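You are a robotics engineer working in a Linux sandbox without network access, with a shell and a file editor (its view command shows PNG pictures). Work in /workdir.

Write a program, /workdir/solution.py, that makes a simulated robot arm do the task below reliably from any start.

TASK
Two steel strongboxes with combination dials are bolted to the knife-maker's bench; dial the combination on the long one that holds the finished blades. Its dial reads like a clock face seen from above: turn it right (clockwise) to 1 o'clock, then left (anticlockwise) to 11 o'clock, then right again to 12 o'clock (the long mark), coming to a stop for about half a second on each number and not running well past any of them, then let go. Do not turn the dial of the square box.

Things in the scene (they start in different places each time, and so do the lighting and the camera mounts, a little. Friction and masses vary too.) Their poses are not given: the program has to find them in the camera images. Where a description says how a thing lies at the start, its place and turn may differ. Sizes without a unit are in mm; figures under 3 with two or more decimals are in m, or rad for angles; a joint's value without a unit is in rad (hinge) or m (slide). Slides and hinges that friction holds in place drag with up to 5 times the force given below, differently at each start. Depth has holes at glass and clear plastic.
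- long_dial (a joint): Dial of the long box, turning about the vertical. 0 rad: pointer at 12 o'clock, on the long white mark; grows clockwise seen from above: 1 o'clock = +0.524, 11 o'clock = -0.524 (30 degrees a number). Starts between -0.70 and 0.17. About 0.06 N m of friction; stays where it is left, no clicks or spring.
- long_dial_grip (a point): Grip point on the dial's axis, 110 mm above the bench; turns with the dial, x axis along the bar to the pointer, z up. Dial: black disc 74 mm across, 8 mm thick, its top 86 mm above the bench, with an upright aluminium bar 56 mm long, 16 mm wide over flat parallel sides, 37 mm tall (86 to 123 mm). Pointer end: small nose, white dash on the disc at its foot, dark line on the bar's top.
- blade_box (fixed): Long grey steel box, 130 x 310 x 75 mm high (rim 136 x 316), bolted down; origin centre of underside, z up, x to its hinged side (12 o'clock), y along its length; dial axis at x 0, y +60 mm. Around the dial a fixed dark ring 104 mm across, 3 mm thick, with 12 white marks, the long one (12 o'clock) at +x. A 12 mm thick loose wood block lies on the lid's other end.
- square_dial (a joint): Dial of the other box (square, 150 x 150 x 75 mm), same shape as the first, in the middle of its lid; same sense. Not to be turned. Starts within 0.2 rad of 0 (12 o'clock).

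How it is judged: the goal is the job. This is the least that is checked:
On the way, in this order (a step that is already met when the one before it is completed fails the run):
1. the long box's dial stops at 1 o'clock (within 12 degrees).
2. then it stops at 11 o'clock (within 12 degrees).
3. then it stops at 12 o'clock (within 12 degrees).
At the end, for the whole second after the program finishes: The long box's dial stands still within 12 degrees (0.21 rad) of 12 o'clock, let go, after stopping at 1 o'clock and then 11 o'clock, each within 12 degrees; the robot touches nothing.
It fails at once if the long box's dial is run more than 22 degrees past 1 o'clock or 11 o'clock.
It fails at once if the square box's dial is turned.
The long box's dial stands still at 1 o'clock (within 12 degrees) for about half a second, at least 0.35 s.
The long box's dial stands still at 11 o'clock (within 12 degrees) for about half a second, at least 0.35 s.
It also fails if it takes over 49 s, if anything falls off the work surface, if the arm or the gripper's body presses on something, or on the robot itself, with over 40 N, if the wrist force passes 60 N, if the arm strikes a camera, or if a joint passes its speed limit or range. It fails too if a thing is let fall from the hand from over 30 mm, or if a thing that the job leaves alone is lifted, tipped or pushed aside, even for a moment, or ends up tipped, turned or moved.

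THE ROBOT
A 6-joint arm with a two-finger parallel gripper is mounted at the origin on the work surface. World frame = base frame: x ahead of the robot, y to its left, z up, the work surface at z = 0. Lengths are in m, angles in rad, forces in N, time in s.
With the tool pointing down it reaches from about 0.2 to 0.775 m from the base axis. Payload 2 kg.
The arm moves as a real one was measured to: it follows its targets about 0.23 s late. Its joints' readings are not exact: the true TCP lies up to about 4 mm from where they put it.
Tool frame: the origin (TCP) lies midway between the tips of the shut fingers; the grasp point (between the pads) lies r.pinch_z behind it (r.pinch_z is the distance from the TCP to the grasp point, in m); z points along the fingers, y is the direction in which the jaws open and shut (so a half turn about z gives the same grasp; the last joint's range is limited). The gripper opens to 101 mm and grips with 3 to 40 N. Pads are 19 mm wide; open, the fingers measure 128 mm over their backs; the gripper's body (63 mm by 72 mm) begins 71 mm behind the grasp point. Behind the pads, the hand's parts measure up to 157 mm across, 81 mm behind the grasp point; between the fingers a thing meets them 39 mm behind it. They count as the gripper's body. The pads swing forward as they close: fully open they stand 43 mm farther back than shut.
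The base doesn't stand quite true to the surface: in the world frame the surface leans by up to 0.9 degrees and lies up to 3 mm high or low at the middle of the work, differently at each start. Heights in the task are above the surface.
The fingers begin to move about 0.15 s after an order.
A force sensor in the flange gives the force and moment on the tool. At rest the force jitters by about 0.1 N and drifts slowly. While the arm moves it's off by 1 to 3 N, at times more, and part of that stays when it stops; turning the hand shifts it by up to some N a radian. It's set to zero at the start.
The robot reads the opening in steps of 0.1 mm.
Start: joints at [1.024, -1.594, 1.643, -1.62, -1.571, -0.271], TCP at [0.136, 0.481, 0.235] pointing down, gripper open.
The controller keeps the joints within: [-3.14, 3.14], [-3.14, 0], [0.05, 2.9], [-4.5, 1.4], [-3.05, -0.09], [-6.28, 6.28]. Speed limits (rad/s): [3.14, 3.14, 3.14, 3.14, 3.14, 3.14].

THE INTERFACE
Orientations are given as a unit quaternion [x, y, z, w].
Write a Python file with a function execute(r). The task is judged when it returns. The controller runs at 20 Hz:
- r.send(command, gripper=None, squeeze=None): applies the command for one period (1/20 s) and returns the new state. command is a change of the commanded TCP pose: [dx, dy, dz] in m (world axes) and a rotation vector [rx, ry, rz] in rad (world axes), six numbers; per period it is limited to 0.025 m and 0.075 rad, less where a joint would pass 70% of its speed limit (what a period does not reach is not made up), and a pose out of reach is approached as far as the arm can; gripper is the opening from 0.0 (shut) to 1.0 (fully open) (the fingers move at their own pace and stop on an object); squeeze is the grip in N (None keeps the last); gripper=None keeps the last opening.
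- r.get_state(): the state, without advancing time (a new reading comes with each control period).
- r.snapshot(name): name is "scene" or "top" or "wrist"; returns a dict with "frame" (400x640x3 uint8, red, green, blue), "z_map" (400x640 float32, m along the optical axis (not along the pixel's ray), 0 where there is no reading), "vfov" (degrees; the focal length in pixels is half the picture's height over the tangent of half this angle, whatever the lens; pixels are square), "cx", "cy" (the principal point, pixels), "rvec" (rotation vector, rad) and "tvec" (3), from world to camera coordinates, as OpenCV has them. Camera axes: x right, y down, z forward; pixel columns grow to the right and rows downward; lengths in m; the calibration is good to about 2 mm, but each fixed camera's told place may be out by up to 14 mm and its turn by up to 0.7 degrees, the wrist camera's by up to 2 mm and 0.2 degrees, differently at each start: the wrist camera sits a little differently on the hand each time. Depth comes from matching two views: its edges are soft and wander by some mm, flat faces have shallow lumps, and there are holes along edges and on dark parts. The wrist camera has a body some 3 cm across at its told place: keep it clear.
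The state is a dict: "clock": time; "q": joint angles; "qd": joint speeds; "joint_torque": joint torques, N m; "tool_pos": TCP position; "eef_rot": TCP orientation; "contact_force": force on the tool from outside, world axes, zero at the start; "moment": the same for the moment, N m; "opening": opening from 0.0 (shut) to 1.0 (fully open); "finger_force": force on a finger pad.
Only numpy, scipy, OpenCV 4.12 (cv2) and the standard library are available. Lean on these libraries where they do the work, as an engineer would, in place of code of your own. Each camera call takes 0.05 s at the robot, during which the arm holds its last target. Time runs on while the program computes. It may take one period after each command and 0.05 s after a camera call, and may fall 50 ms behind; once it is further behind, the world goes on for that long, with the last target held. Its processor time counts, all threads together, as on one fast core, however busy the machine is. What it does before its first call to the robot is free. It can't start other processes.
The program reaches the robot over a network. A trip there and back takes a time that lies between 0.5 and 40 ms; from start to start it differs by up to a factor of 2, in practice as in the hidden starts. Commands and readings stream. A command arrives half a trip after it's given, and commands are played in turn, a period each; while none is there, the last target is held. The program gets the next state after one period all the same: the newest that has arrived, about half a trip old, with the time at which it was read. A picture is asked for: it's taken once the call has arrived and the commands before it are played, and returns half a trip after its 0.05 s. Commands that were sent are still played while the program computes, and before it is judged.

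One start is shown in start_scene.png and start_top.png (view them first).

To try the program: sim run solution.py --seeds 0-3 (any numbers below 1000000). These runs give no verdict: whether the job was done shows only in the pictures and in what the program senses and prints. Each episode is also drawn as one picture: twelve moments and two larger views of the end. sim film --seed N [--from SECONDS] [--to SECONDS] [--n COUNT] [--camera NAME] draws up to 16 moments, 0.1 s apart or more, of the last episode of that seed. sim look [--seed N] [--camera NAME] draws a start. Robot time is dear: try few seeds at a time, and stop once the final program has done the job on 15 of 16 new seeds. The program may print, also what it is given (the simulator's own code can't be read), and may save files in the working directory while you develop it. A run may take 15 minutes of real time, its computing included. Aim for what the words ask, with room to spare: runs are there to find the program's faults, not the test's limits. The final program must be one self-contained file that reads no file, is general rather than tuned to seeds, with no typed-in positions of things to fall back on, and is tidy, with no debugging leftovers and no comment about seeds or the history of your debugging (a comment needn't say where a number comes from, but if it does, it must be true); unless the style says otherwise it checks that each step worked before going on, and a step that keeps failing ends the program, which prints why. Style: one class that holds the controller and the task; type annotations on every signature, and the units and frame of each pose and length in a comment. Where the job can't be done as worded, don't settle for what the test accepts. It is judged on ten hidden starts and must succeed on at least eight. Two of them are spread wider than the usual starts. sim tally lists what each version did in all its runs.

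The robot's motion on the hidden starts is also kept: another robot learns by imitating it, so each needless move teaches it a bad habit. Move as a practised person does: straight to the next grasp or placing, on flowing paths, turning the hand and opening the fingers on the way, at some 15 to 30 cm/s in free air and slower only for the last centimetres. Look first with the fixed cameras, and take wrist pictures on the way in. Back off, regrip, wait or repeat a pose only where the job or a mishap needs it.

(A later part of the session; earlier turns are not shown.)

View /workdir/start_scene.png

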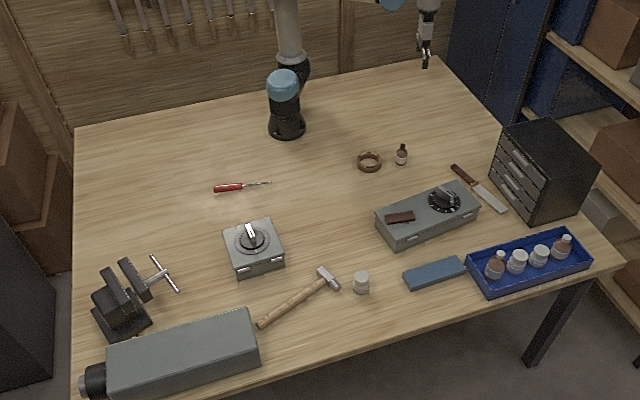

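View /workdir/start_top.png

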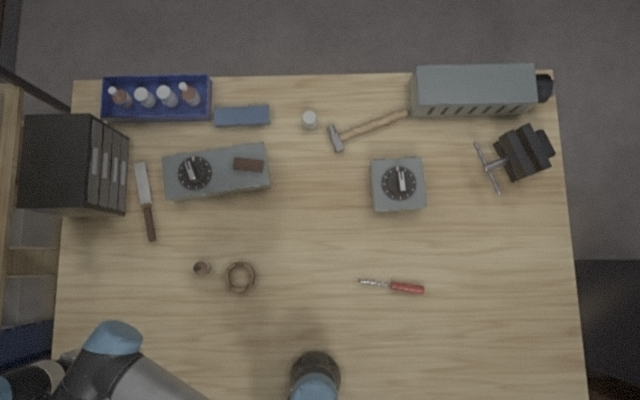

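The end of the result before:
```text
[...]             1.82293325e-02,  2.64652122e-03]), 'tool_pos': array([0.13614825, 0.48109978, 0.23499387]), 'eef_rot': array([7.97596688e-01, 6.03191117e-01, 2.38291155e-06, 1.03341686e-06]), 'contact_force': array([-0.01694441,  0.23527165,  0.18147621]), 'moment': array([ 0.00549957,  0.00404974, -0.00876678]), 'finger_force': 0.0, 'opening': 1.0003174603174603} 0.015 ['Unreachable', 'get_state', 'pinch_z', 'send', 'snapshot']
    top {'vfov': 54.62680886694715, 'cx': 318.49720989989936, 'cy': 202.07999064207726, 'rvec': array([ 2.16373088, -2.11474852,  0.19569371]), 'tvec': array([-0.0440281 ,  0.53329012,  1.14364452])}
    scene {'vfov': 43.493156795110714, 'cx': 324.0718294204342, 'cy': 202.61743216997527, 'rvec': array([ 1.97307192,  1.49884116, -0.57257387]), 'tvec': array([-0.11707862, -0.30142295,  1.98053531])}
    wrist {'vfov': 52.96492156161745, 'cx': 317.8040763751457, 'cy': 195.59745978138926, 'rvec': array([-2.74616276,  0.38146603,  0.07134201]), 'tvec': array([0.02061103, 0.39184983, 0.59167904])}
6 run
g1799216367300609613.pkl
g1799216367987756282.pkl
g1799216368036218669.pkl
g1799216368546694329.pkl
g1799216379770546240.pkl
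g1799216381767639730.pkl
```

```bash
cd /workdir; cat > v.py <<'E'
import pickle,glob,cv2,numpy as np
from scipy.spatial.transform import Rotation as R
def cloud(s):
    f=200/np.tan(np.radians(s['vfov'])/2);v,u=np.mgrid[:400,:640];z=s['z_map']
    P=np.stack([(u-s['cx'])*z/f,(v-s['cy'])*z/f,z],-1);Rm=cv2.Rodrigues(s['rvec'])[0]
    return (P-s['tvec'])@Rm
out=[]
for f in sorted(glob.glob('data/g*'))[:3]:
    d=pickle.load(open(f,'rb'));row=[]
    for n in('top','scene'):
        P=cloud(d[n]);h=cv2.applyColorMap(np.clip((P[...,2]+.02)/.16*255,0,255).astype('u1'),cv2.COLORMAP_TURBO);h[d[n]['z_map']==0]=0;row.append(h)
        print(n,-cv2.Rodrigues(d[n]['rvec'])[0].T@d[n]['tvec'])
    out.append(np.hstack(row))
s=d['wrist'];Rc=cv2.Rodrigues(s['rvec'])[0];Rt=R.from_quat(d['state']['eef_rot']).as_matrix()
print(Rt);print(Rt.T@(-Rc.T@s['tvec']-d['state']['tool_pos']));print(Rt.T@Rc.T)
z=s['z_map'];print(z[z>0].min())
cv2.imwrite('m.png',np.vstack(out))
E
python3 v.py
```

View /workdir/m.png

```text
top [ 0.3390667  -0.03905409  1.24684602]
scene [ 1.48849508 -0.33351484  1.2539288 ]
top [ 0.35405463 -0.0252324   1.23509761]
scene [ 1.54067462 -0.33661233  1.2389427 ]
top [0.33990112 0.00283643 1.21244663]
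scene [ 1.52055858 -0.33829804  1.23560503]
[[ 2.72320953e-01  9.62206474e-01  5.04790046e-06]
 [ 9.62206474e-01 -2.72320953e-01  1.22620242e-06]
 [ 2.55450898e-06  4.52320189e-06 -1.00000000e+00]]
[ 0.07999258 -0.020594   -0.17396553]
[[-1.96851648e-04 -9.31716782e-01 -3.63185627e-01]
 [ 9.99999947e-01 -2.78201665e-04  1.71684997e-04]
 [-2.61000639e-04 -3.63185574e-01  9.31716787e-01]]
0.079475604
```

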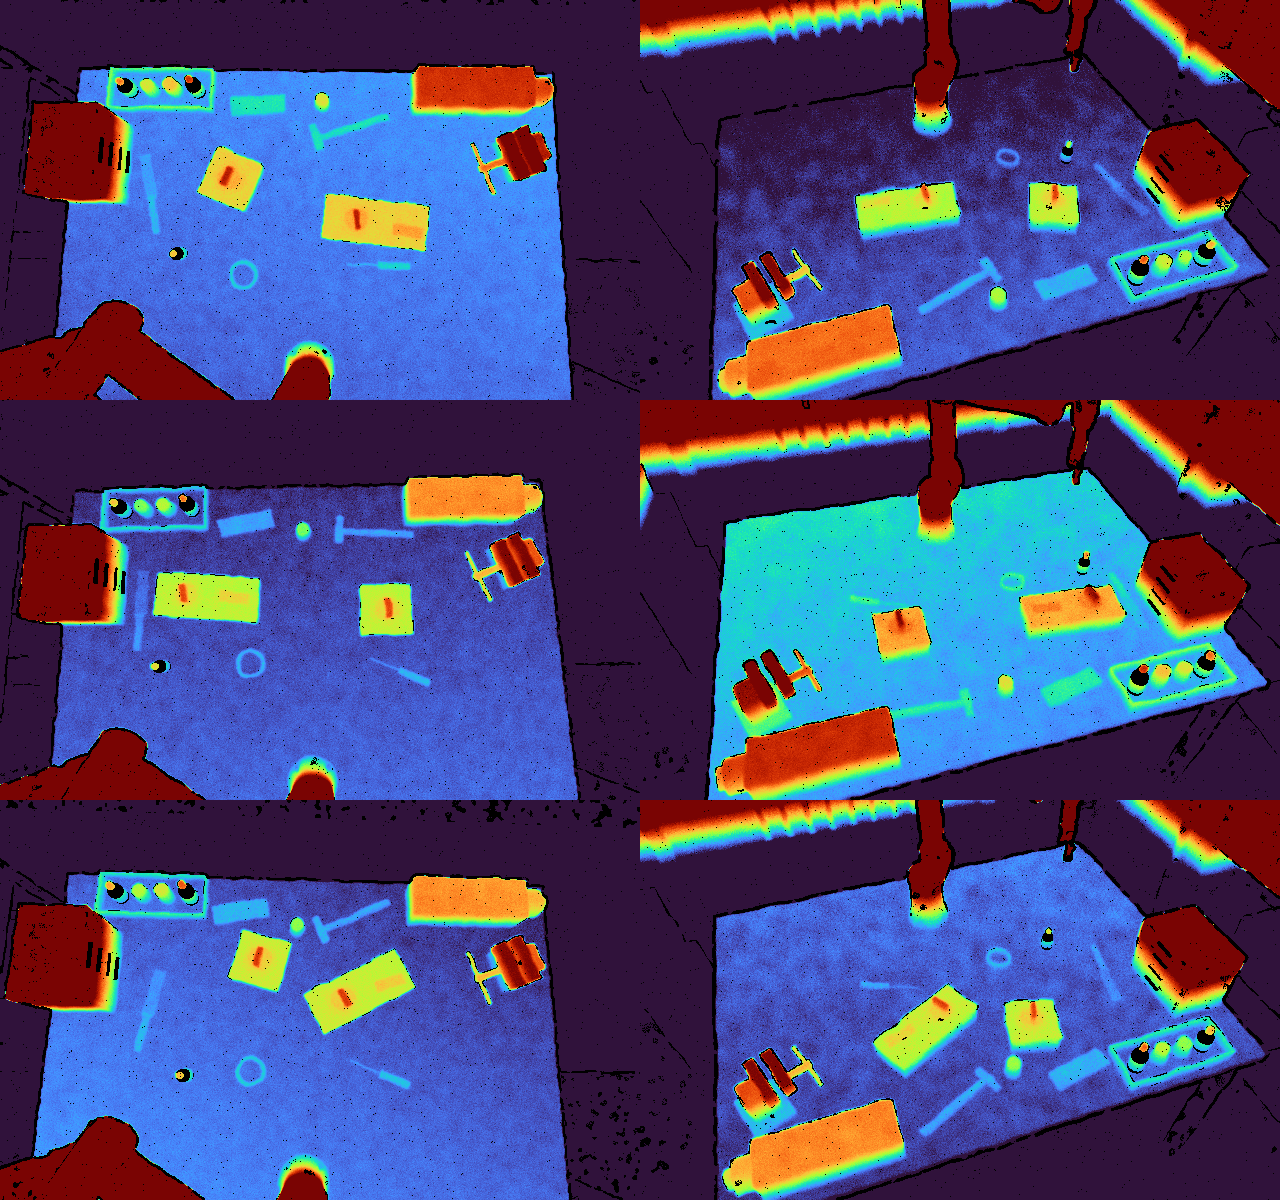

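```bash
cd /workdir; cat > proto.py <<'E'
import pickle,time,cv2,numpy as np
from scipy.spatial.transform import Rotation as R
def cloud(s):
    f=200/np.tan(np.radians(s['vfov'])/2);v,u=np.mgrid[:400,:640];z=s['z_map']
    P=np.stack([(u-s['cx'])*z/f,(v-s['cy'])*z/f,z],-1);Rm=cv2.Rodrigues(s['rvec'])[0]
    P=(P-s['tvec'])@Rm;P[z==0]=np.nan;return P
def sample(s,img,pts):
    f=200/np.tan(np.radians(s['vfov'])/2);c=pts@cv2.Rodrigues(s['rvec'])[0].T+s['tvec']
    return cv2.remap(img.astype('f4'),(c[...,0]/c[...,2]*f+s['cx']).astype('f4'),(c[...,1]/c[...,2]*f+s['cy']).astype('f4'),cv2.INTER_LINEAR)
def locate(s):
    P=cloud(s);Q=P[::4,::4].reshape(-1,3);Q=Q[(abs(Q[:,2])<.05)&(np.hypot(Q[:,0],Q[:,1])<.8)]
    A=np.c_[Q[:,:2],np.ones(len(Q))];c=np.array([0,0,np.median(Q[:,2])])
    for tol in(.02,.01,.005):
        k=abs(A@c-Q[:,2])<tol;c=np.linalg.lstsq(A[k],Q[k,2],rcond=None)[0]
    h=np.nan_to_num(P[...,2]-P[...,:2]@c[:2]-c[2],nan=0).astype('f4');h=cv2.medianBlur(h,3)
    n,lab,st,_=cv2.connectedComponentsWithStats((h>.102).astype('u1'))
    gx,gy=np.meshgrid(np.arange(-.09,.0901,.006),np.arange(-.24,.1201,.006));gx=gx.ravel();gy=gy.ravel()
    e=np.maximum(abs(gx)-.068,abs(gy+.06)-.158);ins=e<0
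    yaw=np.radians(np.arange(-180,180,2.))[:,None];res=[]
    for i in range(1,n):
        if not 15<st[i,4]<400: continue
        B=P[lab==i];B=B[np.isfinite(B[:,0])];m=B[:,:2].mean(0)
        if not .1<np.percentile(h[lab==i],90)<.135: continue
        x=m[0]+gx*np.cos(yaw)-gy*np.sin(yaw);y=m[1]+gx*np.sin(yaw)+gy*np.cos(yaw)
        H=sample(s,h,np.stack([x,y,c[0]*x+c[1]*y+c[2]+.075],-1));on=(H>.055)&(H<.135)
        sc=on[:,ins].mean(1)-on[:,~ins].mean(1);j=sc.argmax()
        v=np.linalg.eigh(np.cov(B[:,:2].T))[1][:,1];b=np.arctan2(v[1],v[0]);d=(yaw[j,0]-b+np.pi/2)%np.pi-np.pi/2
        res.append((sc[j],m,yaw[j,0],d,c[:2]@m+c[2]))
    res.sort(key=lambda t:-t[0]);return res,h,P
def execute(r):
    top=r.snapshot('top');sc,m,yaw,d,z0=locate(top)[0][0];print(sc,m,yaw,d,z0)
    st=r.get_state();p0=st['tool_pos'];R0=R.from_quat(st['eef_rot']);y0=np.arctan2(*R0.as_matrix()[[1,0],0])
    D=np.r_[m,z0+.17]-p0;dy=yaw-d-y0;N=int(np.linalg.norm(D)/.16*20);prev=0;log=[];pics=[]
    for i in range(1,N+14):
        u=min(i/N,1);e=u*u*(3-2*u);st=r.send(np.r_[D,0,0,dy]*(e-prev),gripper=.5);prev=e;log.append((st,e))
        if i in(N-14,N-9,N-4,N,N+13): pics.append((r.snapshot('wrist'),r.get_state()))
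    pickle.dump(dict(top=top,pics=pics,log=log,est=(m,yaw,d,z0)),open(f'/workdir/data/w{time.time_ns()}.pkl','wb'))
if __name__=='__main__':
    import glob
    for f in sorted(glob.glob('data/g*')):
        d=pickle.load(open(f,'rb'))
        for n in('top','scene'):
            t=time.time();res,h,P=locate(d[n]);print(n,round(time.time()-t,3),[(round(a[0],2),a[1].round(3),round(np.degrees(a[2])),round(np.degrees(a[3])),round(a[4],3)) for a in res[:2]])
        k=(P[...,1]>.4)&(P[...,0]>.3)&(P[...,0]<.8)&(h>.15);print(' cabinet',np.nanpercentile(P[k],[1,99],axis=0).round(2).tolist())
E
python3 proto.py; sim run proto.py --seeds 1,4,5
```

```text
top 0.362 [(np.float64(0.93), array([ 0.441, -0.144]), -6, -12, np.float64(0.005)), (np.float64(0.4), array([0.562, 0.242]), -18, 4, np.float64(0.005))]
scene 0.242 [(np.float64(0.8), array([ 0.448, -0.138]), -4, -2, np.float64(-0.011)), (np.float64(0.46), array([0.568, 0.246]), -118, 88, np.float64(-0.008))]
 cabinet [[0.31, 0.58, 0.14], [0.75, 1.23, 0.22]]
top 0.167 [(np.float64(0.97), array([0.563, 0.372]), -6, -15, np.float64(-0.009)), (np.float64(0.41), array([ 0.5  , -0.232]), -176, 2, np.float64(-0.008))]
scene 0.185 [(np.float64(0.84), array([0.559, 0.371]), -2, -4, np.float64(0.015)), (np.float64(0.46), array([ 0.506, -0.237]), -88, -89, np.float64(0.019))]
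 cabinet [[0.31, 0.59, 0.16], [0.74, 1.22, 0.24]]
top 0.136 [(np.float64(0.93), array([ 0.522, -0.092]), 28, -1, np.float64(-0.004)), (np.float64(0.41), array([0.638, 0.161]), 66, 78, np.float64(-0.004))]
scene 0.174 [(np.float64(0.89), array([ 0.546, -0.106]), 30, 1, np.float64(-0.006)), (np.float64(0.45), array([0.663, 0.146]), 66, 87, np.float64(-0.006))]
 cabinet [[0.3, 0.59, 0.15], [0.76, 1.26, 0.31]]
top 0.202 [(np.float64(0.94), array([0.564, 0.35 ]), -10, 9, np.float64(0.014)), (np.float64(0.4), array([ 0.598, -0.222]), -110, 89, np.float64(0.006))]
scene 0.16 [(np.float64(0.86), array([0.554, 0.359]), -8, 13, np.float64(0.007)), (np.float64(0.46), array([ 0.589, -0.213]), -104, 89, np.float64(-0.004))]
 cabinet [[0.31, 0.6, 0.17], [0.74, 1.25, 0.24]]
top 0.136 [(np.float64(0.94), array([ 0.468, -0.097]), -10, 4, np.float64(-0.01)), (np.float64(0.4), array([0.581, 0.226]), 150, -7, np.float64(-0.006))]
scene 0.187 [(np.float64(0.79), array([ 0.474, -0.107]), -8, 9, np.float64(0.004)), (np.float64(0.46), array([0.582, 0.213]), -116, -88, np.float64(0.006))]
 cabinet [[0.31, 0.57, 0.16], [0.75, 1.22, 0.23]]
top 0.188 [(np.float64(0.95), array([0.523, 0.354]), 4, -11, np.float64(0.007)), (np.float64(0.43), array([ 0.604, -0.099]), 92, 85, np.float64(0.008))]
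scene 0.26 [(np.float64(0.86), array([0.539, 0.352]), 4, -8, np.float64(0.01)), (np.float64(0.45), array([ 0.615, -0.101]), 92, 89, np.float64(0.007))]
 cabinet [[0.31, 0.58, 0.16], [0.75, 1.22, 0.24]]
seed 1: ran (6.57 s)
  peaks (forces smoothed over 0.04 s; joint_speed as a share of its limit): {'wrist_N': 0.54, 'joint_speed': 0.2}
  printed:
    0.9272945232235634 [ 0.52158702 -0.09247372] 0.4886921905584123 -0.013594336955139674 -0.004403653839016511
seed 4: ran (5.02 s)
  peaks (forces smoothed over 0.04 s; joint_speed as a share of its limit): {'wrist_N': 0.71, 'joint_speed': 0.12}
  printed:
    0.970467596390484 [0.56309965 0.37216124] -0.10471975511965978 -0.2622341176744669 -0.008599321787744234
seed 5: ran (6.42 s)
  peaks (forces smoothed over 0.04 s; joint_speed as a share of its limit): {'wrist_N': 0.55, 'joint_speed': 0.22}
  printed:
    0.9361657193640377 [ 0.46792259 -0.09694497] -0.17453292519943295 0.07801365331070453 -0.010077707293221048
seed 1 drawn, picture: /workdir/pics/film_9_1.png
seed 4 drawn, picture: /workdir/pics/film_9_4.png
seed 5 drawn, picture: /workdir/pics/film_9_5.png
3 run
```

```bash
cd /workdir; cat > v2.py <<'E'
from proto import *
import glob
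rows=[]
for f in sorted(glob.glob('data/w*')):
    d=pickle.load(open(f,'rb'));m,yaw,dd,z0=d['est'];row=[];row2=[]
    print([round(s['clock'],3) for s,e in d['log']][-32:])
    for s,st in d['pics']:
        Rc=cv2.Rodrigues(s['rvec'])[0];Rt=R.from_quat(st['eef_rot']).as_matrix()
        print(st['clock'],st['tool_pos'],Rt.T@(-Rc.T@s['tvec']-st['tool_pos']),st['contact_force'])
        g=np.arange(-.08,.08,.0005);y,x=np.meshgrid(-g+m[1],-g+m[0])
        row.append(sample(s,s['frame'],np.stack([x,y,0*x+z0+.078],-1)).astype('u1')[...,::-1])
        P=cloud(s);h=sample(s,np.nan_to_num(P[...,2]),np.stack([x,y,0*x+z0+.078],-1))
        row2.append(cv2.applyColorMap(np.clip((h-z0-.05)/.09*255,0,255).astype('u1'),cv2.COLORMAP_TURBO))
    rows+= [np.hstack(row),np.hstack(row2)]
cv2.imwrite('m.png',np.vstack(rows))
cv2.imwrite('m2.png',np.vstack([np.hstack([d['pics'][i][0]['frame'][...,::-1] for i in k]) for k in((0,1),(2,4))]))
E
python3 v2.py
```

View /workdir/m.png

View /workdir/m2.png

```text
[1.9, 1.95, 2.0, 2.05, 2.1, 2.208, 2.258, 2.308, 2.358, 2.408, 2.508, 2.558, 2.608, 2.658, 2.708, 2.817, 2.867, 2.917, 2.967, 3.067, 3.117, 3.167, 3.217, 3.267, 3.317, 3.367, 3.417, 3.467, 3.517, 3.567, 3.617, 3.667]
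2.1583 [0.46228525 0.39864955 0.17908914] [ 0.07132625 -0.02927199 -0.17570474] [-1.37527049  2.51014487  0.69265808]
2.4583 [0.50796769 0.38662871 0.17111124] [ 0.07316341 -0.02613342 -0.17521595] [0.19676956 2.00246791 1.19517352]
2.7667 [0.54206864 0.37770025 0.16511108] [ 0.07444651 -0.02444018 -0.17495986] [-0.4824543   2.49030307  0.80185877]
3.0167 [0.55744404 0.37362963 0.16236047] [ 0.07779007 -0.02201754 -0.17436824] [-0.50969612  3.02532919 -0.47997408]
3.7167 [0.56308708 0.37216381 0.16140407] [ 0.0799848  -0.02059882 -0.17396353] [0.19928367 3.05381763 0.02778211]
[3.3, 3.35, 3.4, 3.45, 3.5, 3.608, 3.658, 3.708, 3.758, 3.808, 3.908, 3.958, 4.008, 4.058, 4.108, 4.217, 4.267, 4.317, 4.367, 4.467, 4.517, 4.567, 4.617, 4.667, 4.717, 4.767, 4.817, 4.867, 4.917, 4.967, 5.017, 5.067]
3.5583 [ 0.43065658 -0.03083005  0.1686549 ] [ 0.07510554 -0.02876681 -0.17487845] [ 3.29641667 -1.96700619  0.46146985]
3.8583 [ 0.44807025 -0.06183666  0.16457528] [ 0.0762565  -0.02593012 -0.17459068] [ 3.55736955 -1.36276093 -0.69148757]
4.1667 [ 0.46051172 -0.08383438  0.16165897] [ 0.07703337 -0.02440358 -0.17444073] [ 2.3360932  -1.30684502  0.29661905]
4.4167 [ 0.4659432  -0.09345937  0.16042852] [ 0.07885727 -0.0220146  -0.17407565] [ 3.25052252 -0.8555893   0.53132595]
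5.1167 [ 0.46791961 -0.09693859  0.15992556] [ 0.07998431 -0.02059591 -0.17396296] [ 2.53338486 -1.101304    0.10390714]
[3.45, 3.5, 3.55, 3.6, 3.65, 3.758, 3.808, 3.858, 3.908, 3.958, 4.058, 4.108, 4.158, 4.208, 4.258, 4.367, 4.417, 4.467, 4.517, 4.617, 4.667, 4.717, 4.767, 4.817, 4.867, 4.917, 4.967, 5.017, 5.067, 5.117, 5.167, 5.217]
3.7083 [ 0.48088521 -0.03101665  0.17320338] [ 0.07980981 -0.02916749 -0.17476097] [-2.07908555 -0.48573021 -0.50628692]
4.0083 [ 0.49995976 -0.05990277  0.16963799] [ 0.07964417 -0.02646137 -0.1745045 ] [-3.12861085  0.51006077 -1.13052612]
4.3167 [ 0.51352464 -0.08033435  0.16709991] [ 0.0796249  -0.02493685 -0.17437438] [-1.79158013 -0.69885724 -0.20586323]
4.5667 [ 0.51943185 -0.08924728  0.16598569] [ 0.07983396 -0.02224798 -0.17414313] [-2.06994928 -0.24249285  0.05513995]
5.2667 [ 0.52157516 -0.0924608   0.1655904 ] [ 0.07999211 -0.02059469 -0.17397169] [-2.73773672  0.02132747  0.32109604]
```

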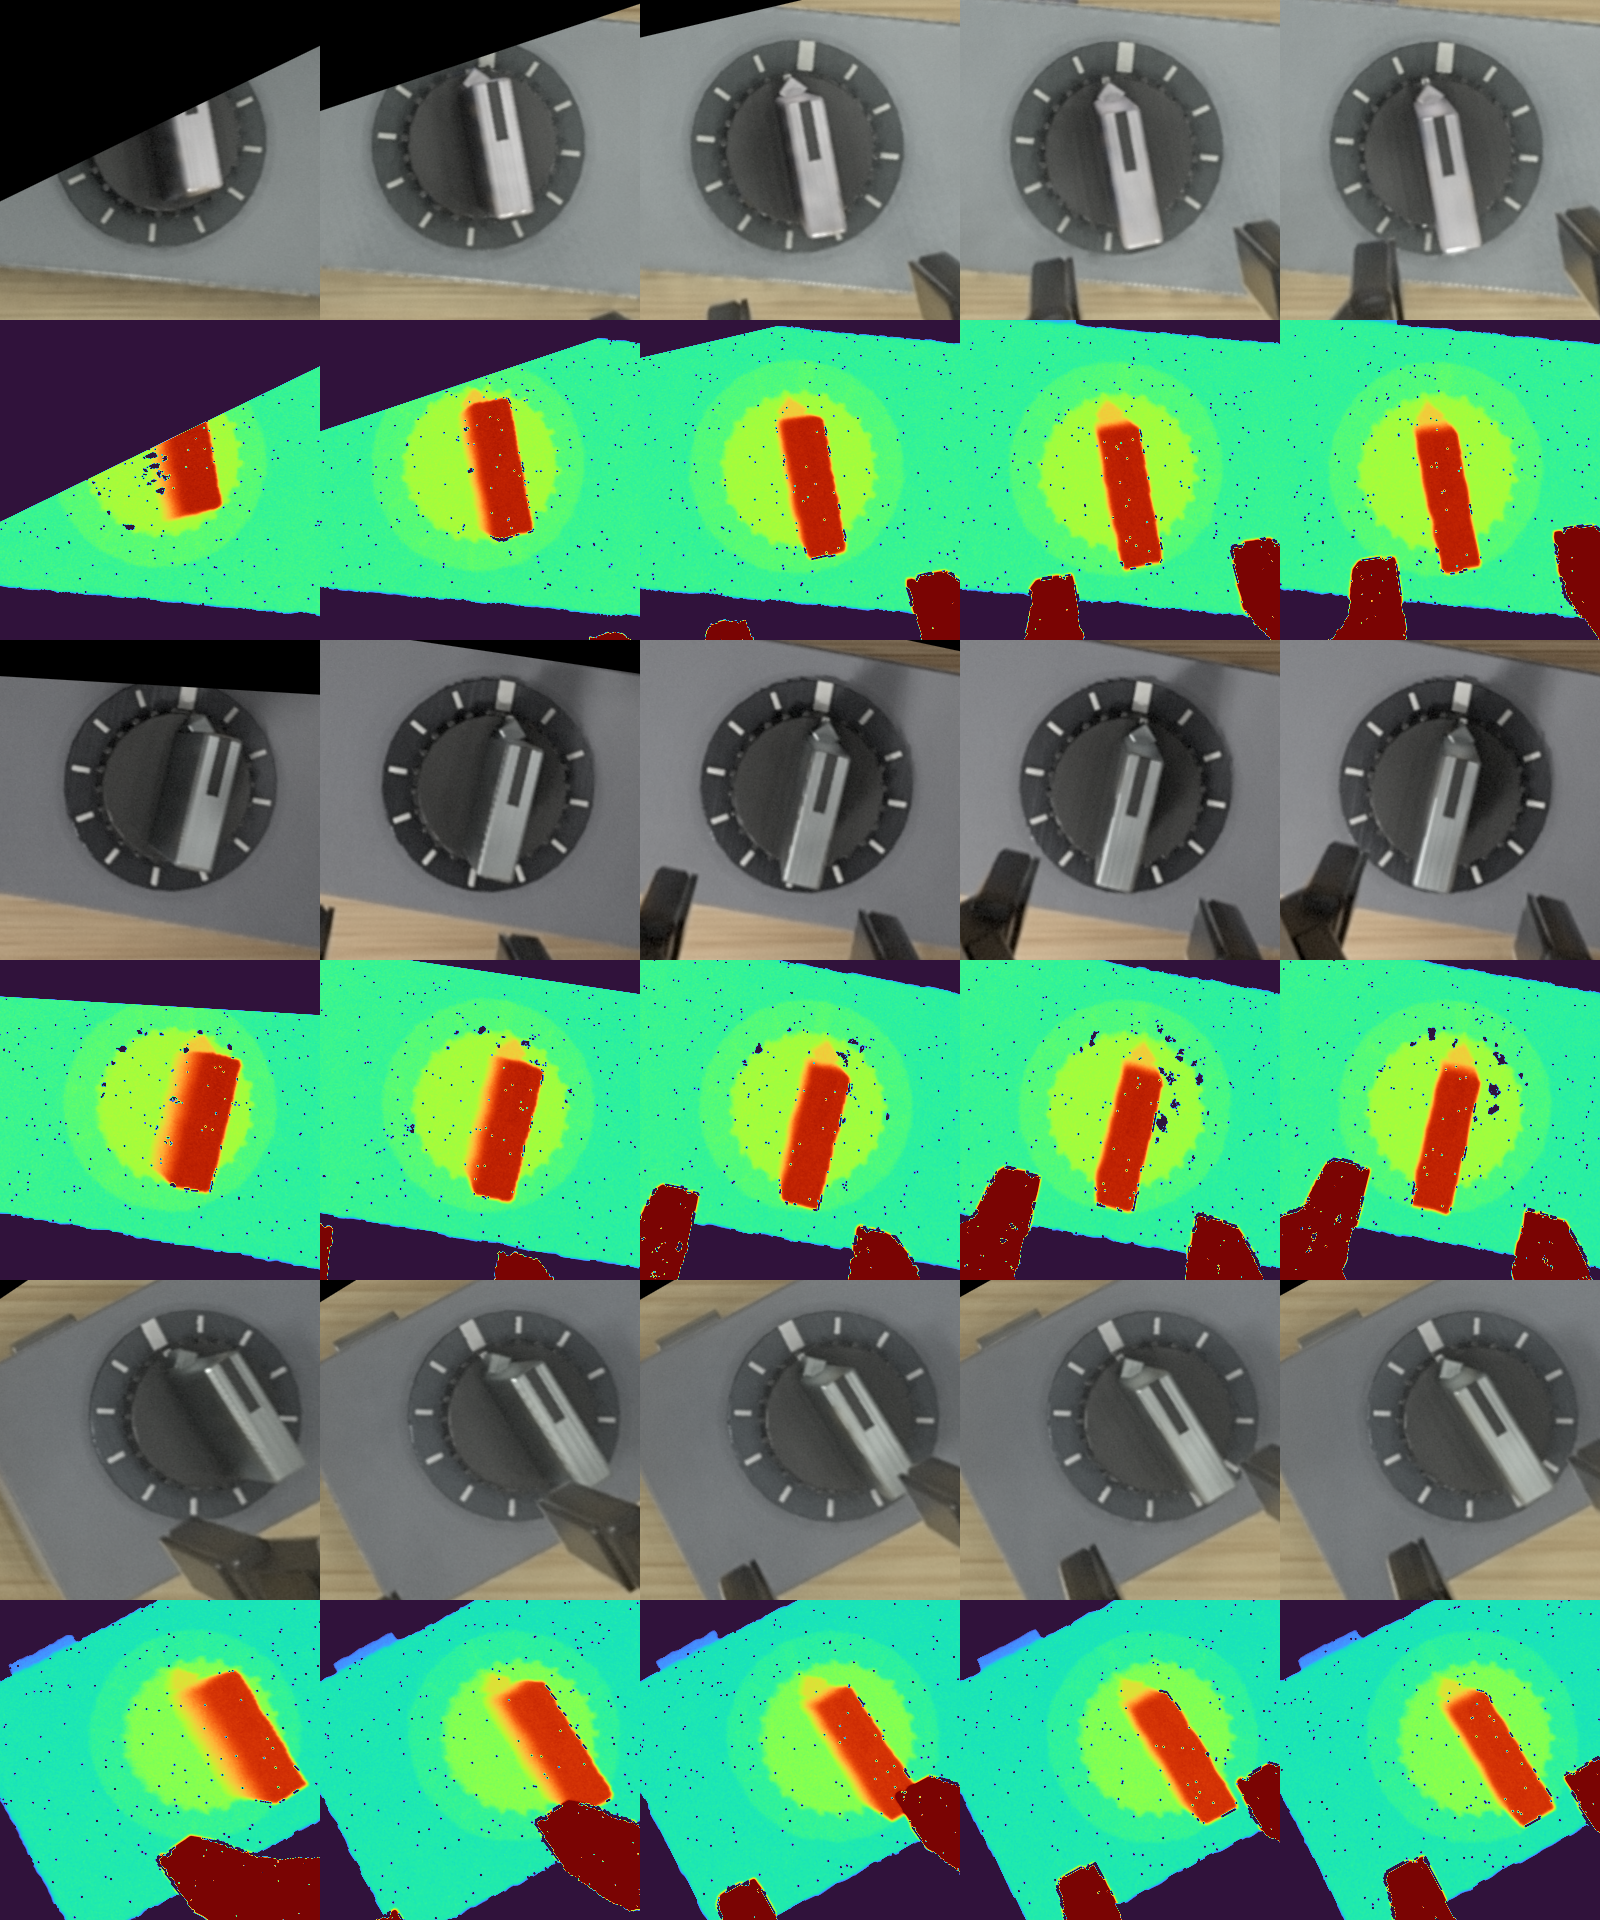

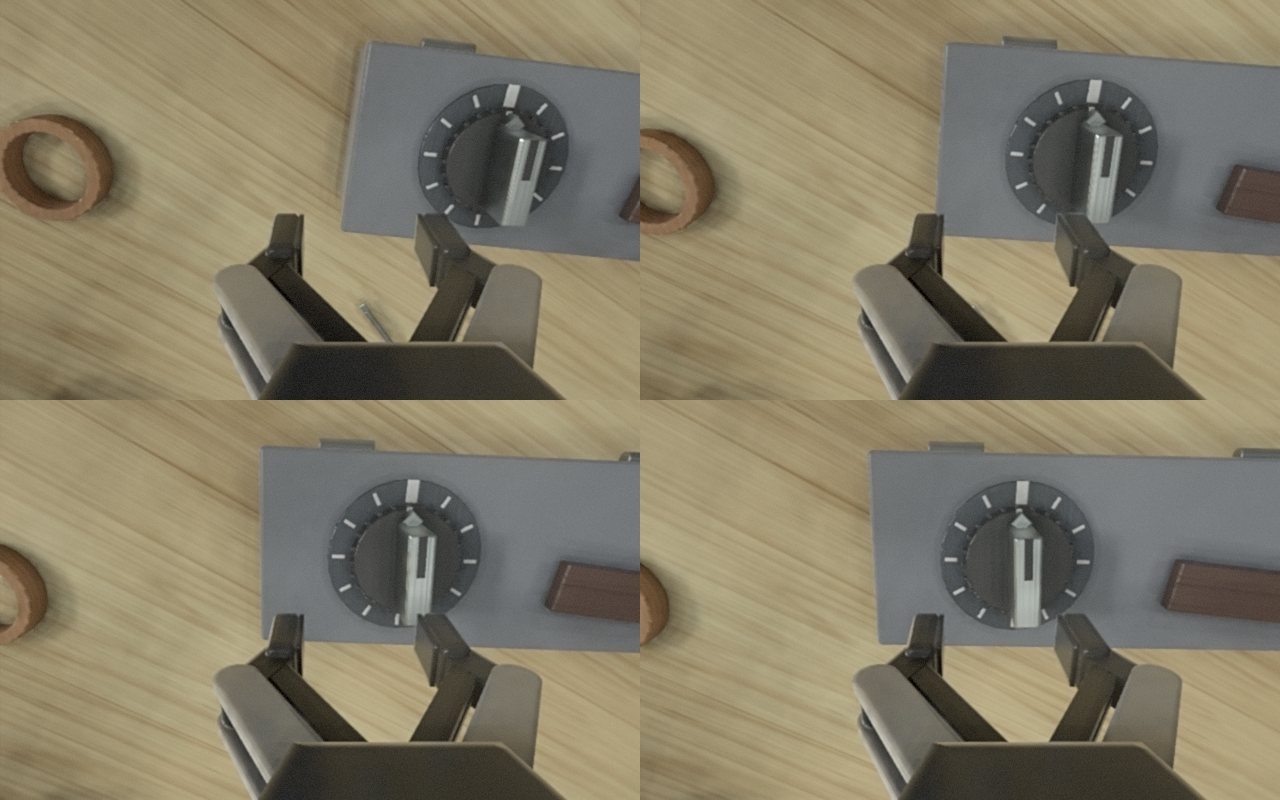

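```bash
cd /workdir; cat > solution.py <<'E'
"""Dial 1 - 11 - 12 o'clock on the long strongbox.

A fixed camera finds the long box, the wrist camera measures its dial on the way in,
and the hand pinches the dial's bar from above and turns it about the dial's axis.

Units: m, rad, N, s. Points are in the world (base) frame unless noted. A "yaw" is
anticlockwise from world x seen from above; a dial "reading" is clockwise from 12 o'clock.
A hand "pose" is [x, y, z (TCP, m), tilt about x, tilt about y, yaw of tool x (rad)],
in the world frame, with the tool pointing down at zero tilt.
"""
from typing import Any, NamedTuple

import cv2
import numpy as np
from scipy.spatial.transform import Rotation

Picture = dict[str, Any]

PERIOD = 0.05  # s, one control step
HOUR = np.pi / 6  # rad between two numbers
COMBINATION = (("1", HOUR), ("11", -HOUR), ("12", 0.0))  # number, reading (rad)

# Heights above the bench, m.
LID_Z, RING_Z, GRIP_Z, BAR_Z = 0.075, 0.078, 0.110, 0.123
HOVER_Z = 0.180  # of the TCP, from where the dial is in full view of the wrist camera
CLEAR_Z = 0.165  # of the TCP, with the fingertips well above the bar
# Sizes in the box frame, m.
LID_HALF_X, LID_HALF_Y, DIAL_Y = 0.068, 0.158, 0.060
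RING_RADIUS, BAR_HALF_LENGTH, BAR_WIDTH = 0.052, 0.028, 0.016

FULL_OPENING = 0.101  # m between the pads
READY_OPENING = 0.050  # m between the pads on the way in and out
SQUEEZE = 35.0  # N
TRAVEL_SPEED = 0.27  # m/s
TURN_SPEED = 1.1  # rad/s
DWELL = 0.45  # s at rest before the next move is ordered; the arm's lag adds to it
READING_TOLERANCE = np.radians(5.0)
BUMP_FORCE = 12.0  # N, taken as a collision on the way down
FORCE_LIMIT = 40.0  # N, beyond which the dial is taken as jammed
YIELD_DEADBAND = 3.0  # N
YIELD_GAIN = 0.0002  # m/s per N
ATTEMPTS = 3


class StepFailed(Exception):
    """A step of the task could not be done."""


class Dial(NamedTuple):
    """The long box's dial as measured, in the world frame."""

    foot: np.ndarray  # m, where the dial's axis meets the bench
    axis: np.ndarray  # unit vector, up
    noon: float  # rad, yaw of 12 o'clock
    reading: float  # rad, clockwise from 12 o'clock


class Stroke(NamedTuple):
    """A smooth change of the hand's pose. Strokes that overlap in time add up."""

    change: np.ndarray  # pose difference, m and rad, world frame
    shares: list[float]  # the part of the change due in each remaining period


class DialTask:
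    """Perception, motion control and the steps of the task."""

    def __init__(self, robot: Any) -> None:
        self.robot = robot
        self.state: dict[str, Any] = robot.get_state()
        self.pose = self.hand_pose()  # commanded pose, m and rad, world frame
        self.strokes: list[Stroke] = []
        self.force_zero = np.zeros(3)  # N, world axes
        self.holding = False
        self.grasp_turn = 0.0  # rad, from the dial's pointer to tool x: 0 or pi

    # ---- Geometry ----

    @staticmethod
    def wrap(angle: float, period: float = 2 * np.pi) -> float:
        """The equivalent angle (rad) nearest to zero."""
        return (angle + period / 2) % period - period / 2

    @staticmethod
    def focal_length(picture: Picture) -> float:
        """In pixels."""
        return picture["z_map"].shape[0] / 2 / np.tan(np.radians(picture["vfov"]) / 2)

    @classmethod
    def cloud(cls, picture: Picture, stride: int = 1) -> np.ndarray:
        """World point (m) of every stride-th pixel, NaN where there is no depth."""
        rows, cols = picture["z_map"].shape
        depth = picture["z_map"][::stride, ::stride]
        depth = np.where(depth > 0, depth, np.nan)
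        v, u = np.ogrid[:rows:stride, :cols:stride]
        scale = depth / cls.focal_length(picture)
        points = np.dstack([(u - picture["cx"]) * scale, (v - picture["cy"]) * scale, depth])
        return (points - picture["tvec"]) @ cv2.Rodrigues(picture["rvec"])[0]

    @classmethod
    def sample(cls, picture: Picture, image: np.ndarray, points: np.ndarray) -> np.ndarray:
        """The image's values where a 2-D grid of world points (m) appears in the picture."""
        seen = points @ cv2.Rodrigues(picture["rvec"])[0].T + picture["tvec"]
        pixels = seen[..., :2] / seen[..., 2:] * cls.focal_length(picture)
        pixels += (picture["cx"], picture["cy"])
        return cv2.remap(image, pixels.astype(np.float32), None, cv2.INTER_LINEAR)

    @staticmethod
    def fit_plane(points: np.ndarray, tolerances: tuple[float, ...]) -> np.ndarray:
        """(a, b, c) of the dominant, nearly level plane z = a x + b y + c (m, world frame)."""
        if len(points) < 200:
            raise StepFailed("too little depth to fit a surface")
        design = np.c_[points[:, :2], np.ones(len(points))]
        plane = np.array([0.0, 0.0, np.median(points[:, 2])])
        for tolerance in tolerances:
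            near = np.abs(design @ plane - points[:, 2]) < tolerance
            plane = np.linalg.lstsq(design[near], points[near, 2], rcond=None)[0]
        return plane

    @staticmethod
    def on_plane(plane: np.ndarray, xy: np.ndarray, lift: float = 0.0) -> np.ndarray:
        """World points (m) lift above the plane, at positions given as x + iy."""
        z = plane[0] * xy.real + plane[1] * xy.imag + plane[2] + lift
        return np.stack([xy.real, xy.imag, z], axis=-1)

    @classmethod
    def make_dial(cls, bench: np.ndarray, centre: complex, noon: float, bar: np.ndarray) -> Dial:
        """From the bench plane, the ring's centre and the bar's points (x + iy, m, world)."""
        axis = np.array([-bench[0], -bench[1], 1.0])
        axis /= np.linalg.norm(axis)
        foot = cls.on_plane(bench, np.asarray(centre), RING_Z) - RING_Z * axis
        top = complex(*(foot + BAR_Z * axis)[:2])
        bar_yaw = np.angle(np.sum((bar - top) ** 2)) / 2
        # The pointer is always within a quarter turn of 12 o'clock.
        return Dial(foot, axis, noon, cls.wrap(noon - bar_yaw, np.pi))

    # ---- Perception ----

    @classmethod
    def find_dial(cls, picture: Picture) -> Dial:
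        """From a fixed camera: the bar that has the long lid's outline around it."""
        points = cls.cloud(picture)
        sparse = points[::6, ::6].reshape(-1, 3)
        low = (np.abs(sparse[:, 2]) < 0.05) & (np.hypot(sparse[:, 0], sparse[:, 1]) < 0.8)
        bench = cls.fit_plane(sparse[low], (0.02, 0.01, 0.005))
        height = np.nan_to_num(points[..., 2] - points[..., :2] @ bench[:2] - bench[2])
        smooth = cv2.medianBlur(height.astype(np.float32), 3)

        # The lid and a margin around it, as x + iy (m) about the dial's axis, box frame.
        x, y = np.mgrid[-0.088:0.089:0.008, -0.238:0.119:0.008].reshape(2, -1)
        inside = (np.abs(x) < LID_HALF_X) & (np.abs(y + DIAL_Y) < LID_HALF_Y)
        yaws = np.radians(np.arange(-180, 180, 2))
        outlines = np.exp(1j * yaws)[:, None] * (x + 1j * y)

        tall = smooth > (LID_Z + BAR_Z) / 2
        count, labels, stats, _ = cv2.connectedComponentsWithStats(tall.astype(np.uint8))
        best_score, best = 0.62, None
        for label in range(1, count):
            if not 15 < stats[label, cv2.CC_STAT_AREA] < 400:
                continue
            blob = (labels == label) & (height > LID_Z)
            bar = points[blob, 0] + 1j * points[blob, 1]
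            if len(bar) < 10 or np.median(height[blob]) > BAR_Z + 0.01:
                continue
            found = cls.sample(picture, smooth, cls.on_plane(bench, bar.mean() + outlines, LID_Z))
            lid = (found > LID_Z - 0.02) & (found < BAR_Z + 0.012)
            scores = lid[:, inside].mean(axis=1) - lid[:, ~inside].mean(axis=1)
            if scores.max() > best_score:
                best_score = scores.max()
                best = cls.make_dial(bench, bar.mean(), yaws[scores.argmax()], bar)
        if best is None:
            raise StepFailed("the long box is not in view")
        return best

    @classmethod
    def fit_marks(cls, picture: Picture, lid: np.ndarray, centre: complex,
                  noon: float) -> tuple[complex, float]:
        """Refine the ring's centre (x + iy, m, world) and 12 o'clock yaw on its short marks."""
        pixel, half = 0.0006, 110  # m, pixels: a view of the ring from straight above
        rows, cols = np.ogrid[-half:half, -half:half]
        grid = cls.on_plane(lid, centre + pixel * (cols + 1j * rows), RING_Z - LID_Z)
        grey = cls.sample(picture, cv2.cvtColor(picture["frame"], cv2.COLOR_RGB2GRAY), grid)
        kernel = cv2.getStructuringElement(cv2.MORPH_RECT, (9, 9))
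        thin = cv2.morphologyEx(grey, cv2.MORPH_TOPHAT, kernel)
        band = np.abs(np.hypot(rows, cols) * pixel - 0.045) < 0.008
        white = thin > 0.5 * np.percentile(thin[band], 99)
        _, _, stats, centroids = cv2.connectedComponentsWithStats(white.astype(np.uint8))
        areas = stats[:, cv2.CC_STAT_AREA] * pixel**2
        marks = centre + pixel * ((centroids - half) @ (1, 1j))[(areas > 8e-6) & (areas < 45e-6)]

        spoke = 0.046 * np.exp(1j * noon)  # m, from the centre towards 12 o'clock
        for tolerance in (0.010, 0.005, 0.003, 0.0015):
            hours = np.round(np.angle((marks - centre) / spoke) / HOUR)
            design = np.c_[np.ones(len(marks)), np.exp(1j * HOUR * hours)]
            near = (np.abs(design @ (centre, spoke) - marks) < tolerance) & (hours != 0)
            if len(np.unique(hours[near])) < 5:
                raise StepFailed("too few of the ring's marks are in view")
            centre, spoke = np.linalg.lstsq(design[near], marks[near], rcond=None)[0]
        return centre, noon + cls.wrap(np.angle(spoke) - noon)

    @classmethod
    def measure_dial(cls, picture: Picture, guess: Dial, in_hand: bool = False) -> Dial:
        """From the wrist camera, given a guess good to about 3 cm and 10 degrees."""
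        points = cls.cloud(picture, stride=2).reshape(-1, 3)
        xy = points[:, 0] + 1j * points[:, 1]
        centre = complex(*(guess.foot + RING_Z * guess.axis)[:2])
        distance = np.abs(xy - centre)
        level = np.abs(points[:, 2] - guess.foot[2] - LID_Z) < 0.03
        around = level & (distance > RING_RADIUS + 0.003) & (distance < 0.16)
        lid = cls.fit_plane(points[around][::3], (0.006, 0.003, 0.0015))
        bench = lid - (0.0, 0.0, LID_Z)
        bar_top = np.abs(points[:, 2] - cls.on_plane(bench, xy, BAR_Z)[:, 2]) < 0.004

        if not in_hand:
            rough = xy[bar_top & (distance < 0.07)]
            if len(rough) < 100:
                raise StepFailed("the dial's bar is not in view")
            centre = rough.mean()
        centre, noon = cls.fit_marks(picture, lid, centre, guess.noon)

        # The fingers of a holding hand hide the bar's middle, so only its ends count.
        offset = (xy - centre) * np.exp(-1j * (guess.noon - guess.reading))
        ends = bar_top & (np.abs(offset) < BAR_HALF_LENGTH + 0.004) & (np.abs(offset.real) > 0.016)
        if ends.sum() < 20:
            raise StepFailed("the ends of the dial's bar are not in view")
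        return cls.make_dial(bench, centre, noon, xy[ends])

    # ---- Motion ----

    def hand_pose(self) -> np.ndarray:
        """The pose (m and rad, world frame) that the arm reports."""
        axes = Rotation.from_quat(self.state["eef_rot"]).as_matrix()
        yaw = np.arctan2(axes[1, 0], axes[0, 0])
        return np.r_[self.state["tool_pos"], axes[1, 2], -axes[0, 2], yaw]

    @staticmethod
    def attitude(pose: np.ndarray) -> Rotation:
        """The turn of a pose from a hand that points down at zero yaw, world axes."""
        return Rotation.from_rotvec([*pose[3:5], 0.0]) * Rotation.from_rotvec([0.0, 0.0, pose[5]])

    def goal(self) -> np.ndarray:
        """The pose (m and rad, world frame) at which the strokes under way will end."""
        return self.pose + sum(stroke.change * sum(stroke.shares) for stroke in self.strokes)

    def pose_over(self, dial: Dial, height: float) -> np.ndarray:
        """The pose with the jaws across the bar and the TCP height (m) above the bench."""
        yaw = self.pose[5] + self.wrap(dial.noon - dial.reading + self.grasp_turn - self.pose[5])
        return np.r_[dial.foot + height * dial.axis, -dial.axis[1], dial.axis[0], yaw]

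    def begin(self, change: np.ndarray, duration: float, ramp: float = np.inf) -> None:
        """Start a stroke that speeds up, and slows down, over ramp (s) or half its duration."""
        count = int(np.ceil(duration / PERIOD))
        times = (np.arange(count) + 0.5) / count * duration
        phase = np.minimum(np.minimum(times, duration - times) / min(ramp, duration / 2), 1.0)
        speeds = np.sin(phase * np.pi / 2) ** 2
        self.strokes.append(Stroke(change, list(speeds / speeds.sum())))

    def time_left(self) -> float:
        """Until all strokes have been sent, s."""
        return PERIOD * max((len(stroke.shares) for stroke in self.strokes), default=0)

    def force(self) -> np.ndarray:
        """On the tool since the last zeroing, N, world axes."""
        return self.state["contact_force"] - self.force_zero

    def step(self, opening: float | None = None) -> None:
        """One control period; opening in m. A hand on the dial gives way to the force on it."""
        target = self.pose + sum(stroke.change * stroke.shares.pop(0) for stroke in self.strokes)
        self.strokes = [stroke for stroke in self.strokes if stroke.shares]
        if self.holding:
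            force = self.force()
            size = np.linalg.norm(force)
            if size > FORCE_LIMIT:
                raise StepFailed(f"the dial pushes back with {size:.0f} N")
            if size > YIELD_DEADBAND:
                target[:3] += force * (1 - YIELD_DEADBAND / size) * YIELD_GAIN * PERIOD
        turn = (self.attitude(target) * self.attitude(self.pose).inv()).as_rotvec()
        gripper = None if opening is None else opening / FULL_OPENING
        self.state = self.robot.send(np.r_[target[:3] - self.pose[:3], turn], gripper, SQUEEZE)
        self.pose = target

    def finish_move(self) -> None:
        """Play out the strokes and wait for the arm to catch up."""
        while self.strokes:
            self.step()
        for _ in range(30):
            error = self.hand_pose() - self.pose
            if np.linalg.norm(error[:3]) < 0.002 and abs(self.wrap(error[5])) < 0.006:
                return
            self.step()
        raise StepFailed("the arm does not reach its target")

    def gap(self) -> float:
        """Between the pads, m."""
        return self.state["opening"] * FULL_OPENING

    # ---- Steps of the task ----

    def locate(self) -> Dial:
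        """Find the long box's dial with the fixed cameras."""
        for camera in ("top", "scene") * ATTEMPTS:
            try:
                return self.find_dial(self.robot.snapshot(camera))
            except StepFailed as failure:
                reason = failure
        raise StepFailed(f"locating the box: {reason}")

    def look(self, guess: Dial, in_hand: bool = False) -> Dial:
        """Measure the dial with the wrist camera, while any move under way goes on."""
        for _ in range(2 * ATTEMPTS):
            try:
                return self.measure_dial(self.robot.snapshot("wrist"), guess, in_hand)
            except StepFailed as failure:
                reason = failure
            for _ in range(3):
                self.step()
        raise StepFailed(f"measuring the dial: {reason}")

    def approach(self, dial: Dial) -> None:
        """Travel until nearly over the dial, turning the hand and setting the jaws on the way."""
        # Of the two equal grasps, take the one with the wrist camera facing away from the base.
        outward = np.arctan2(dial.foot[1], dial.foot[0])
        self.grasp_turn = 0.0 if np.cos(dial.noon - outward) > -0.5 else np.pi
        change = self.pose_over(dial, HOVER_Z) - self.pose
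        ramp = 0.6  # s
        cruise = max(np.linalg.norm(change[:3]) / TRAVEL_SPEED, abs(change[5]) / TURN_SPEED, ramp)
        self.begin(change, cruise + ramp, ramp)
        while self.time_left() > 0.2:
            self.step(READY_OPENING)

    def descend(self, dial: Dial) -> bool:
        """Line up and lower the open jaws around the bar. False if they bump into something."""
        change = self.pose_over(dial, GRIP_Z - self.robot.pinch_z) - self.goal()
        down = change * (0, 0, 1, 0, 0, 0)
        self.begin(change - down, max(0.55, 2 * abs(change[5]) / TURN_SPEED))
        self.begin(down, self.time_left() + 0.5)
        self.force_zero = self.state["contact_force"]
        while self.strokes:
            self.step()
            if np.linalg.norm(self.force()) > BUMP_FORCE:
                self.strokes.clear()
                return False
        return True

    def pinch(self) -> bool:
        """Close the jaws. True if they come to rest on something as wide as the bar."""
        for _ in range(40):
            before = self.gap()
            if not self.holding and before < BAR_WIDTH + 0.012:
                self.force_zero = self.state["contact_force"]
                self.holding = True
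            self.step(0.0)
            if self.state["finger_force"] > SQUEEZE / 2 and abs(self.gap() - before) < 0.0003:
                break
        return self.bar_in_jaws()

    def bar_in_jaws(self) -> bool:
        """Whether the pads press on something as wide as the bar."""
        return abs(self.gap() - BAR_WIDTH) < 0.004 and self.state["finger_force"] > SQUEEZE / 4

    def let_go(self, dial: Dial) -> None:
        """Open the jaws and rise clear of the bar."""
        self.holding = False
        self.strokes.clear()
        for _ in range(30):
            self.step(READY_OPENING)
            if self.gap() > BAR_WIDTH + 0.006:
                break
        else:
            raise StepFailed("the jaws do not open")
        rise = CLEAR_Z - (self.pose[:3] - dial.foot) @ dial.axis
        self.begin(np.r_[rise * dial.axis, 0.0, 0.0, 0.0], 0.7)
        self.finish_move()

    def grasp(self, dial: Dial) -> Dial:
        """Take hold of the bar; returns the dial as the wrist camera measured it."""
        for _ in range(ATTEMPTS):
            dial = self.look(dial)
            if self.descend(dial) and self.pinch():
                return dial
            self.let_go(dial)
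        raise StepFailed("the dial's bar could not be grasped")

    def turn_to(self, dial: Dial, number: str, reading: float) -> Dial:
        """Turn the held dial to a reading (rad), rest there, and check it in a picture."""
        for _ in range(ATTEMPTS):
            turn = dial.reading - reading
            ramp = 0.3  # s
            self.begin(np.r_[np.zeros(5), turn], max(abs(turn) / TURN_SPEED, ramp) + ramp, ramp)
            self.finish_move()
            arrived = self.state["clock"]
            if not self.bar_in_jaws():
                raise StepFailed(f"the bar left the jaws on the way to {number} o'clock")
            seen = self.look(dial._replace(reading=reading), in_hand=True)
            dial = dial._replace(reading=seen.reading)
            if abs(seen.reading - reading) < READING_TOLERANCE:
                while self.state["clock"] < arrived + DWELL:
                    self.step()
                print(f"Stopped at {number} o'clock ({np.degrees(seen.reading):+.1f} degrees).")
                return dial
        raise StepFailed(f"the dial does not come to {number} o'clock")

    def run(self) -> None:
        """The whole job."""
        dial = self.locate()
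        self.approach(dial)
        try:
            dial = self.grasp(dial)
            for number, reading in COMBINATION:
                dial = self.turn_to(dial, number, reading)
        finally:
            if self.holding:
                self.let_go(dial)
        left_at = np.degrees(self.look(dial).reading)
        if abs(left_at) > 2 * np.degrees(READING_TOLERANCE):
            raise StepFailed(f"the dial moved to {left_at:+.1f} degrees as it was let go")
        print(f"Combination dialled; the dial is left at {left_at:+.1f} degrees.")


def execute(r: Any) -> None:
    """Entry point."""
    try:
        DialTask(r).run()
    except StepFailed as failure:
        print(f"Gave up: {failure}.")
E
cat > t1.py <<'E'
import pickle,glob,time,numpy as np
from solution import *
def sh(d): return f"{(d.foot*1000).round(1)} {np.degrees(d.axis[:2]).round(2)} noon {np.degrees(d.noon):.1f} rd {np.degrees(d.reading):.1f}"
for f in sorted(glob.glob('data/w*')):
    d=pickle.load(open(f,'rb'));t=time.process_time();g=DialTask.find_dial(d['top']);print('top',sh(g),time.process_time()-t)
    for s,st in d['pics']:
        t=time.process_time()
        try: print('   ',sh(DialTask.measure_dial(s,g)),round(time.process_time()-t,3))
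        except StepFailed as e: print('   ',e)
E
OMP_NUM_THREADS=1 OPENBLAS_NUM_THREADS=1 python3 t1.py
cat > hook.py <<'E'


import pickle, time
_execute = execute
class Spy:
    def __init__(s, r): s.r=r; s.pinch_z=r.pinch_z; s.log=[]; s.pics=[]
    def get_state(s): return s.r.get_state()
    def send(s,c,g=None,q=None):
        st=s.r.send(c,g,q); s.log.append((st,np.array(c),g)); return st
    def snapshot(s,n):
        p=s.r.snapshot(n); s.pics.append((n,p,s.r.get_state())); return p
def execute(r):
    s=Spy(r)
    try: _execute(s)
    finally:
        name=f'/workdir/data/r{time.time_ns()}.pkl'; print(name)
        pickle.dump(dict(log=s.log,pics=s.pics),open(name,'wb'))
E
```

```text
top [561.9 372.2  -8.8] [0.74 0.02] noon -6.0 rd -15.5 0.13935953
    too few of the ring's marks are in view
    [570.4 374.9   0.8] [0.4  0.07] noon -5.3 rd -15.0 0.031
    [570.3 375.    0.7] [0.41 0.06] noon -5.3 rd -15.7 0.024
    [570.4 375.    0.7] [0.39 0.07] noon -5.3 rd -15.6 0.024
    [570.4 375.1   0.7] [0.44 0.06] noon -5.3 rd -16.2 0.024
top [469.8 -96.5 -10.1] [ 0.06 -0.75] noon -10.0 rd 5.5 0.1098709200000001
    [476.8 -98.5  -0.9] [-0.2  -0.63] noon -10.2 rd 4.0 0.025
    [476.7 -98.6  -1. ] [-0.14 -0.62] noon -10.3 rd 3.5 0.025
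    [476.8 -98.5  -1.2] [-0.14 -0.64] noon -10.2 rd 3.6 0.027
    [476.8 -98.5  -1.3] [-0.13 -0.61] noon -10.2 rd 2.7 0.024
    [476.8 -98.5  -1.3] [-0.17 -0.61] noon -10.2 rd 2.8 0.027
top [520.2 -91.6  -4.5] [ 0.85 -0.5 ] noon 28.0 rd -0.5 0.1634128399999999
    [ 533.4 -107.8    1.5] [0.6  0.12] noon 27.6 rd -3.4 0.03
    [ 533.3 -107.7    1.3] [0.64 0.14] noon 27.7 rd -4.8 0.029
    [ 533.3 -107.5    1.2] [0.65 0.11] noon 27.6 rd -3.4 0.033
    [ 533.2 -107.6    1.2] [0.61 0.12] noon 27.6 rd -4.8 0.032
    [ 533.3 -107.6    1.2] [0.61 0.13] noon 27.6 rd -4.0 0.032
```

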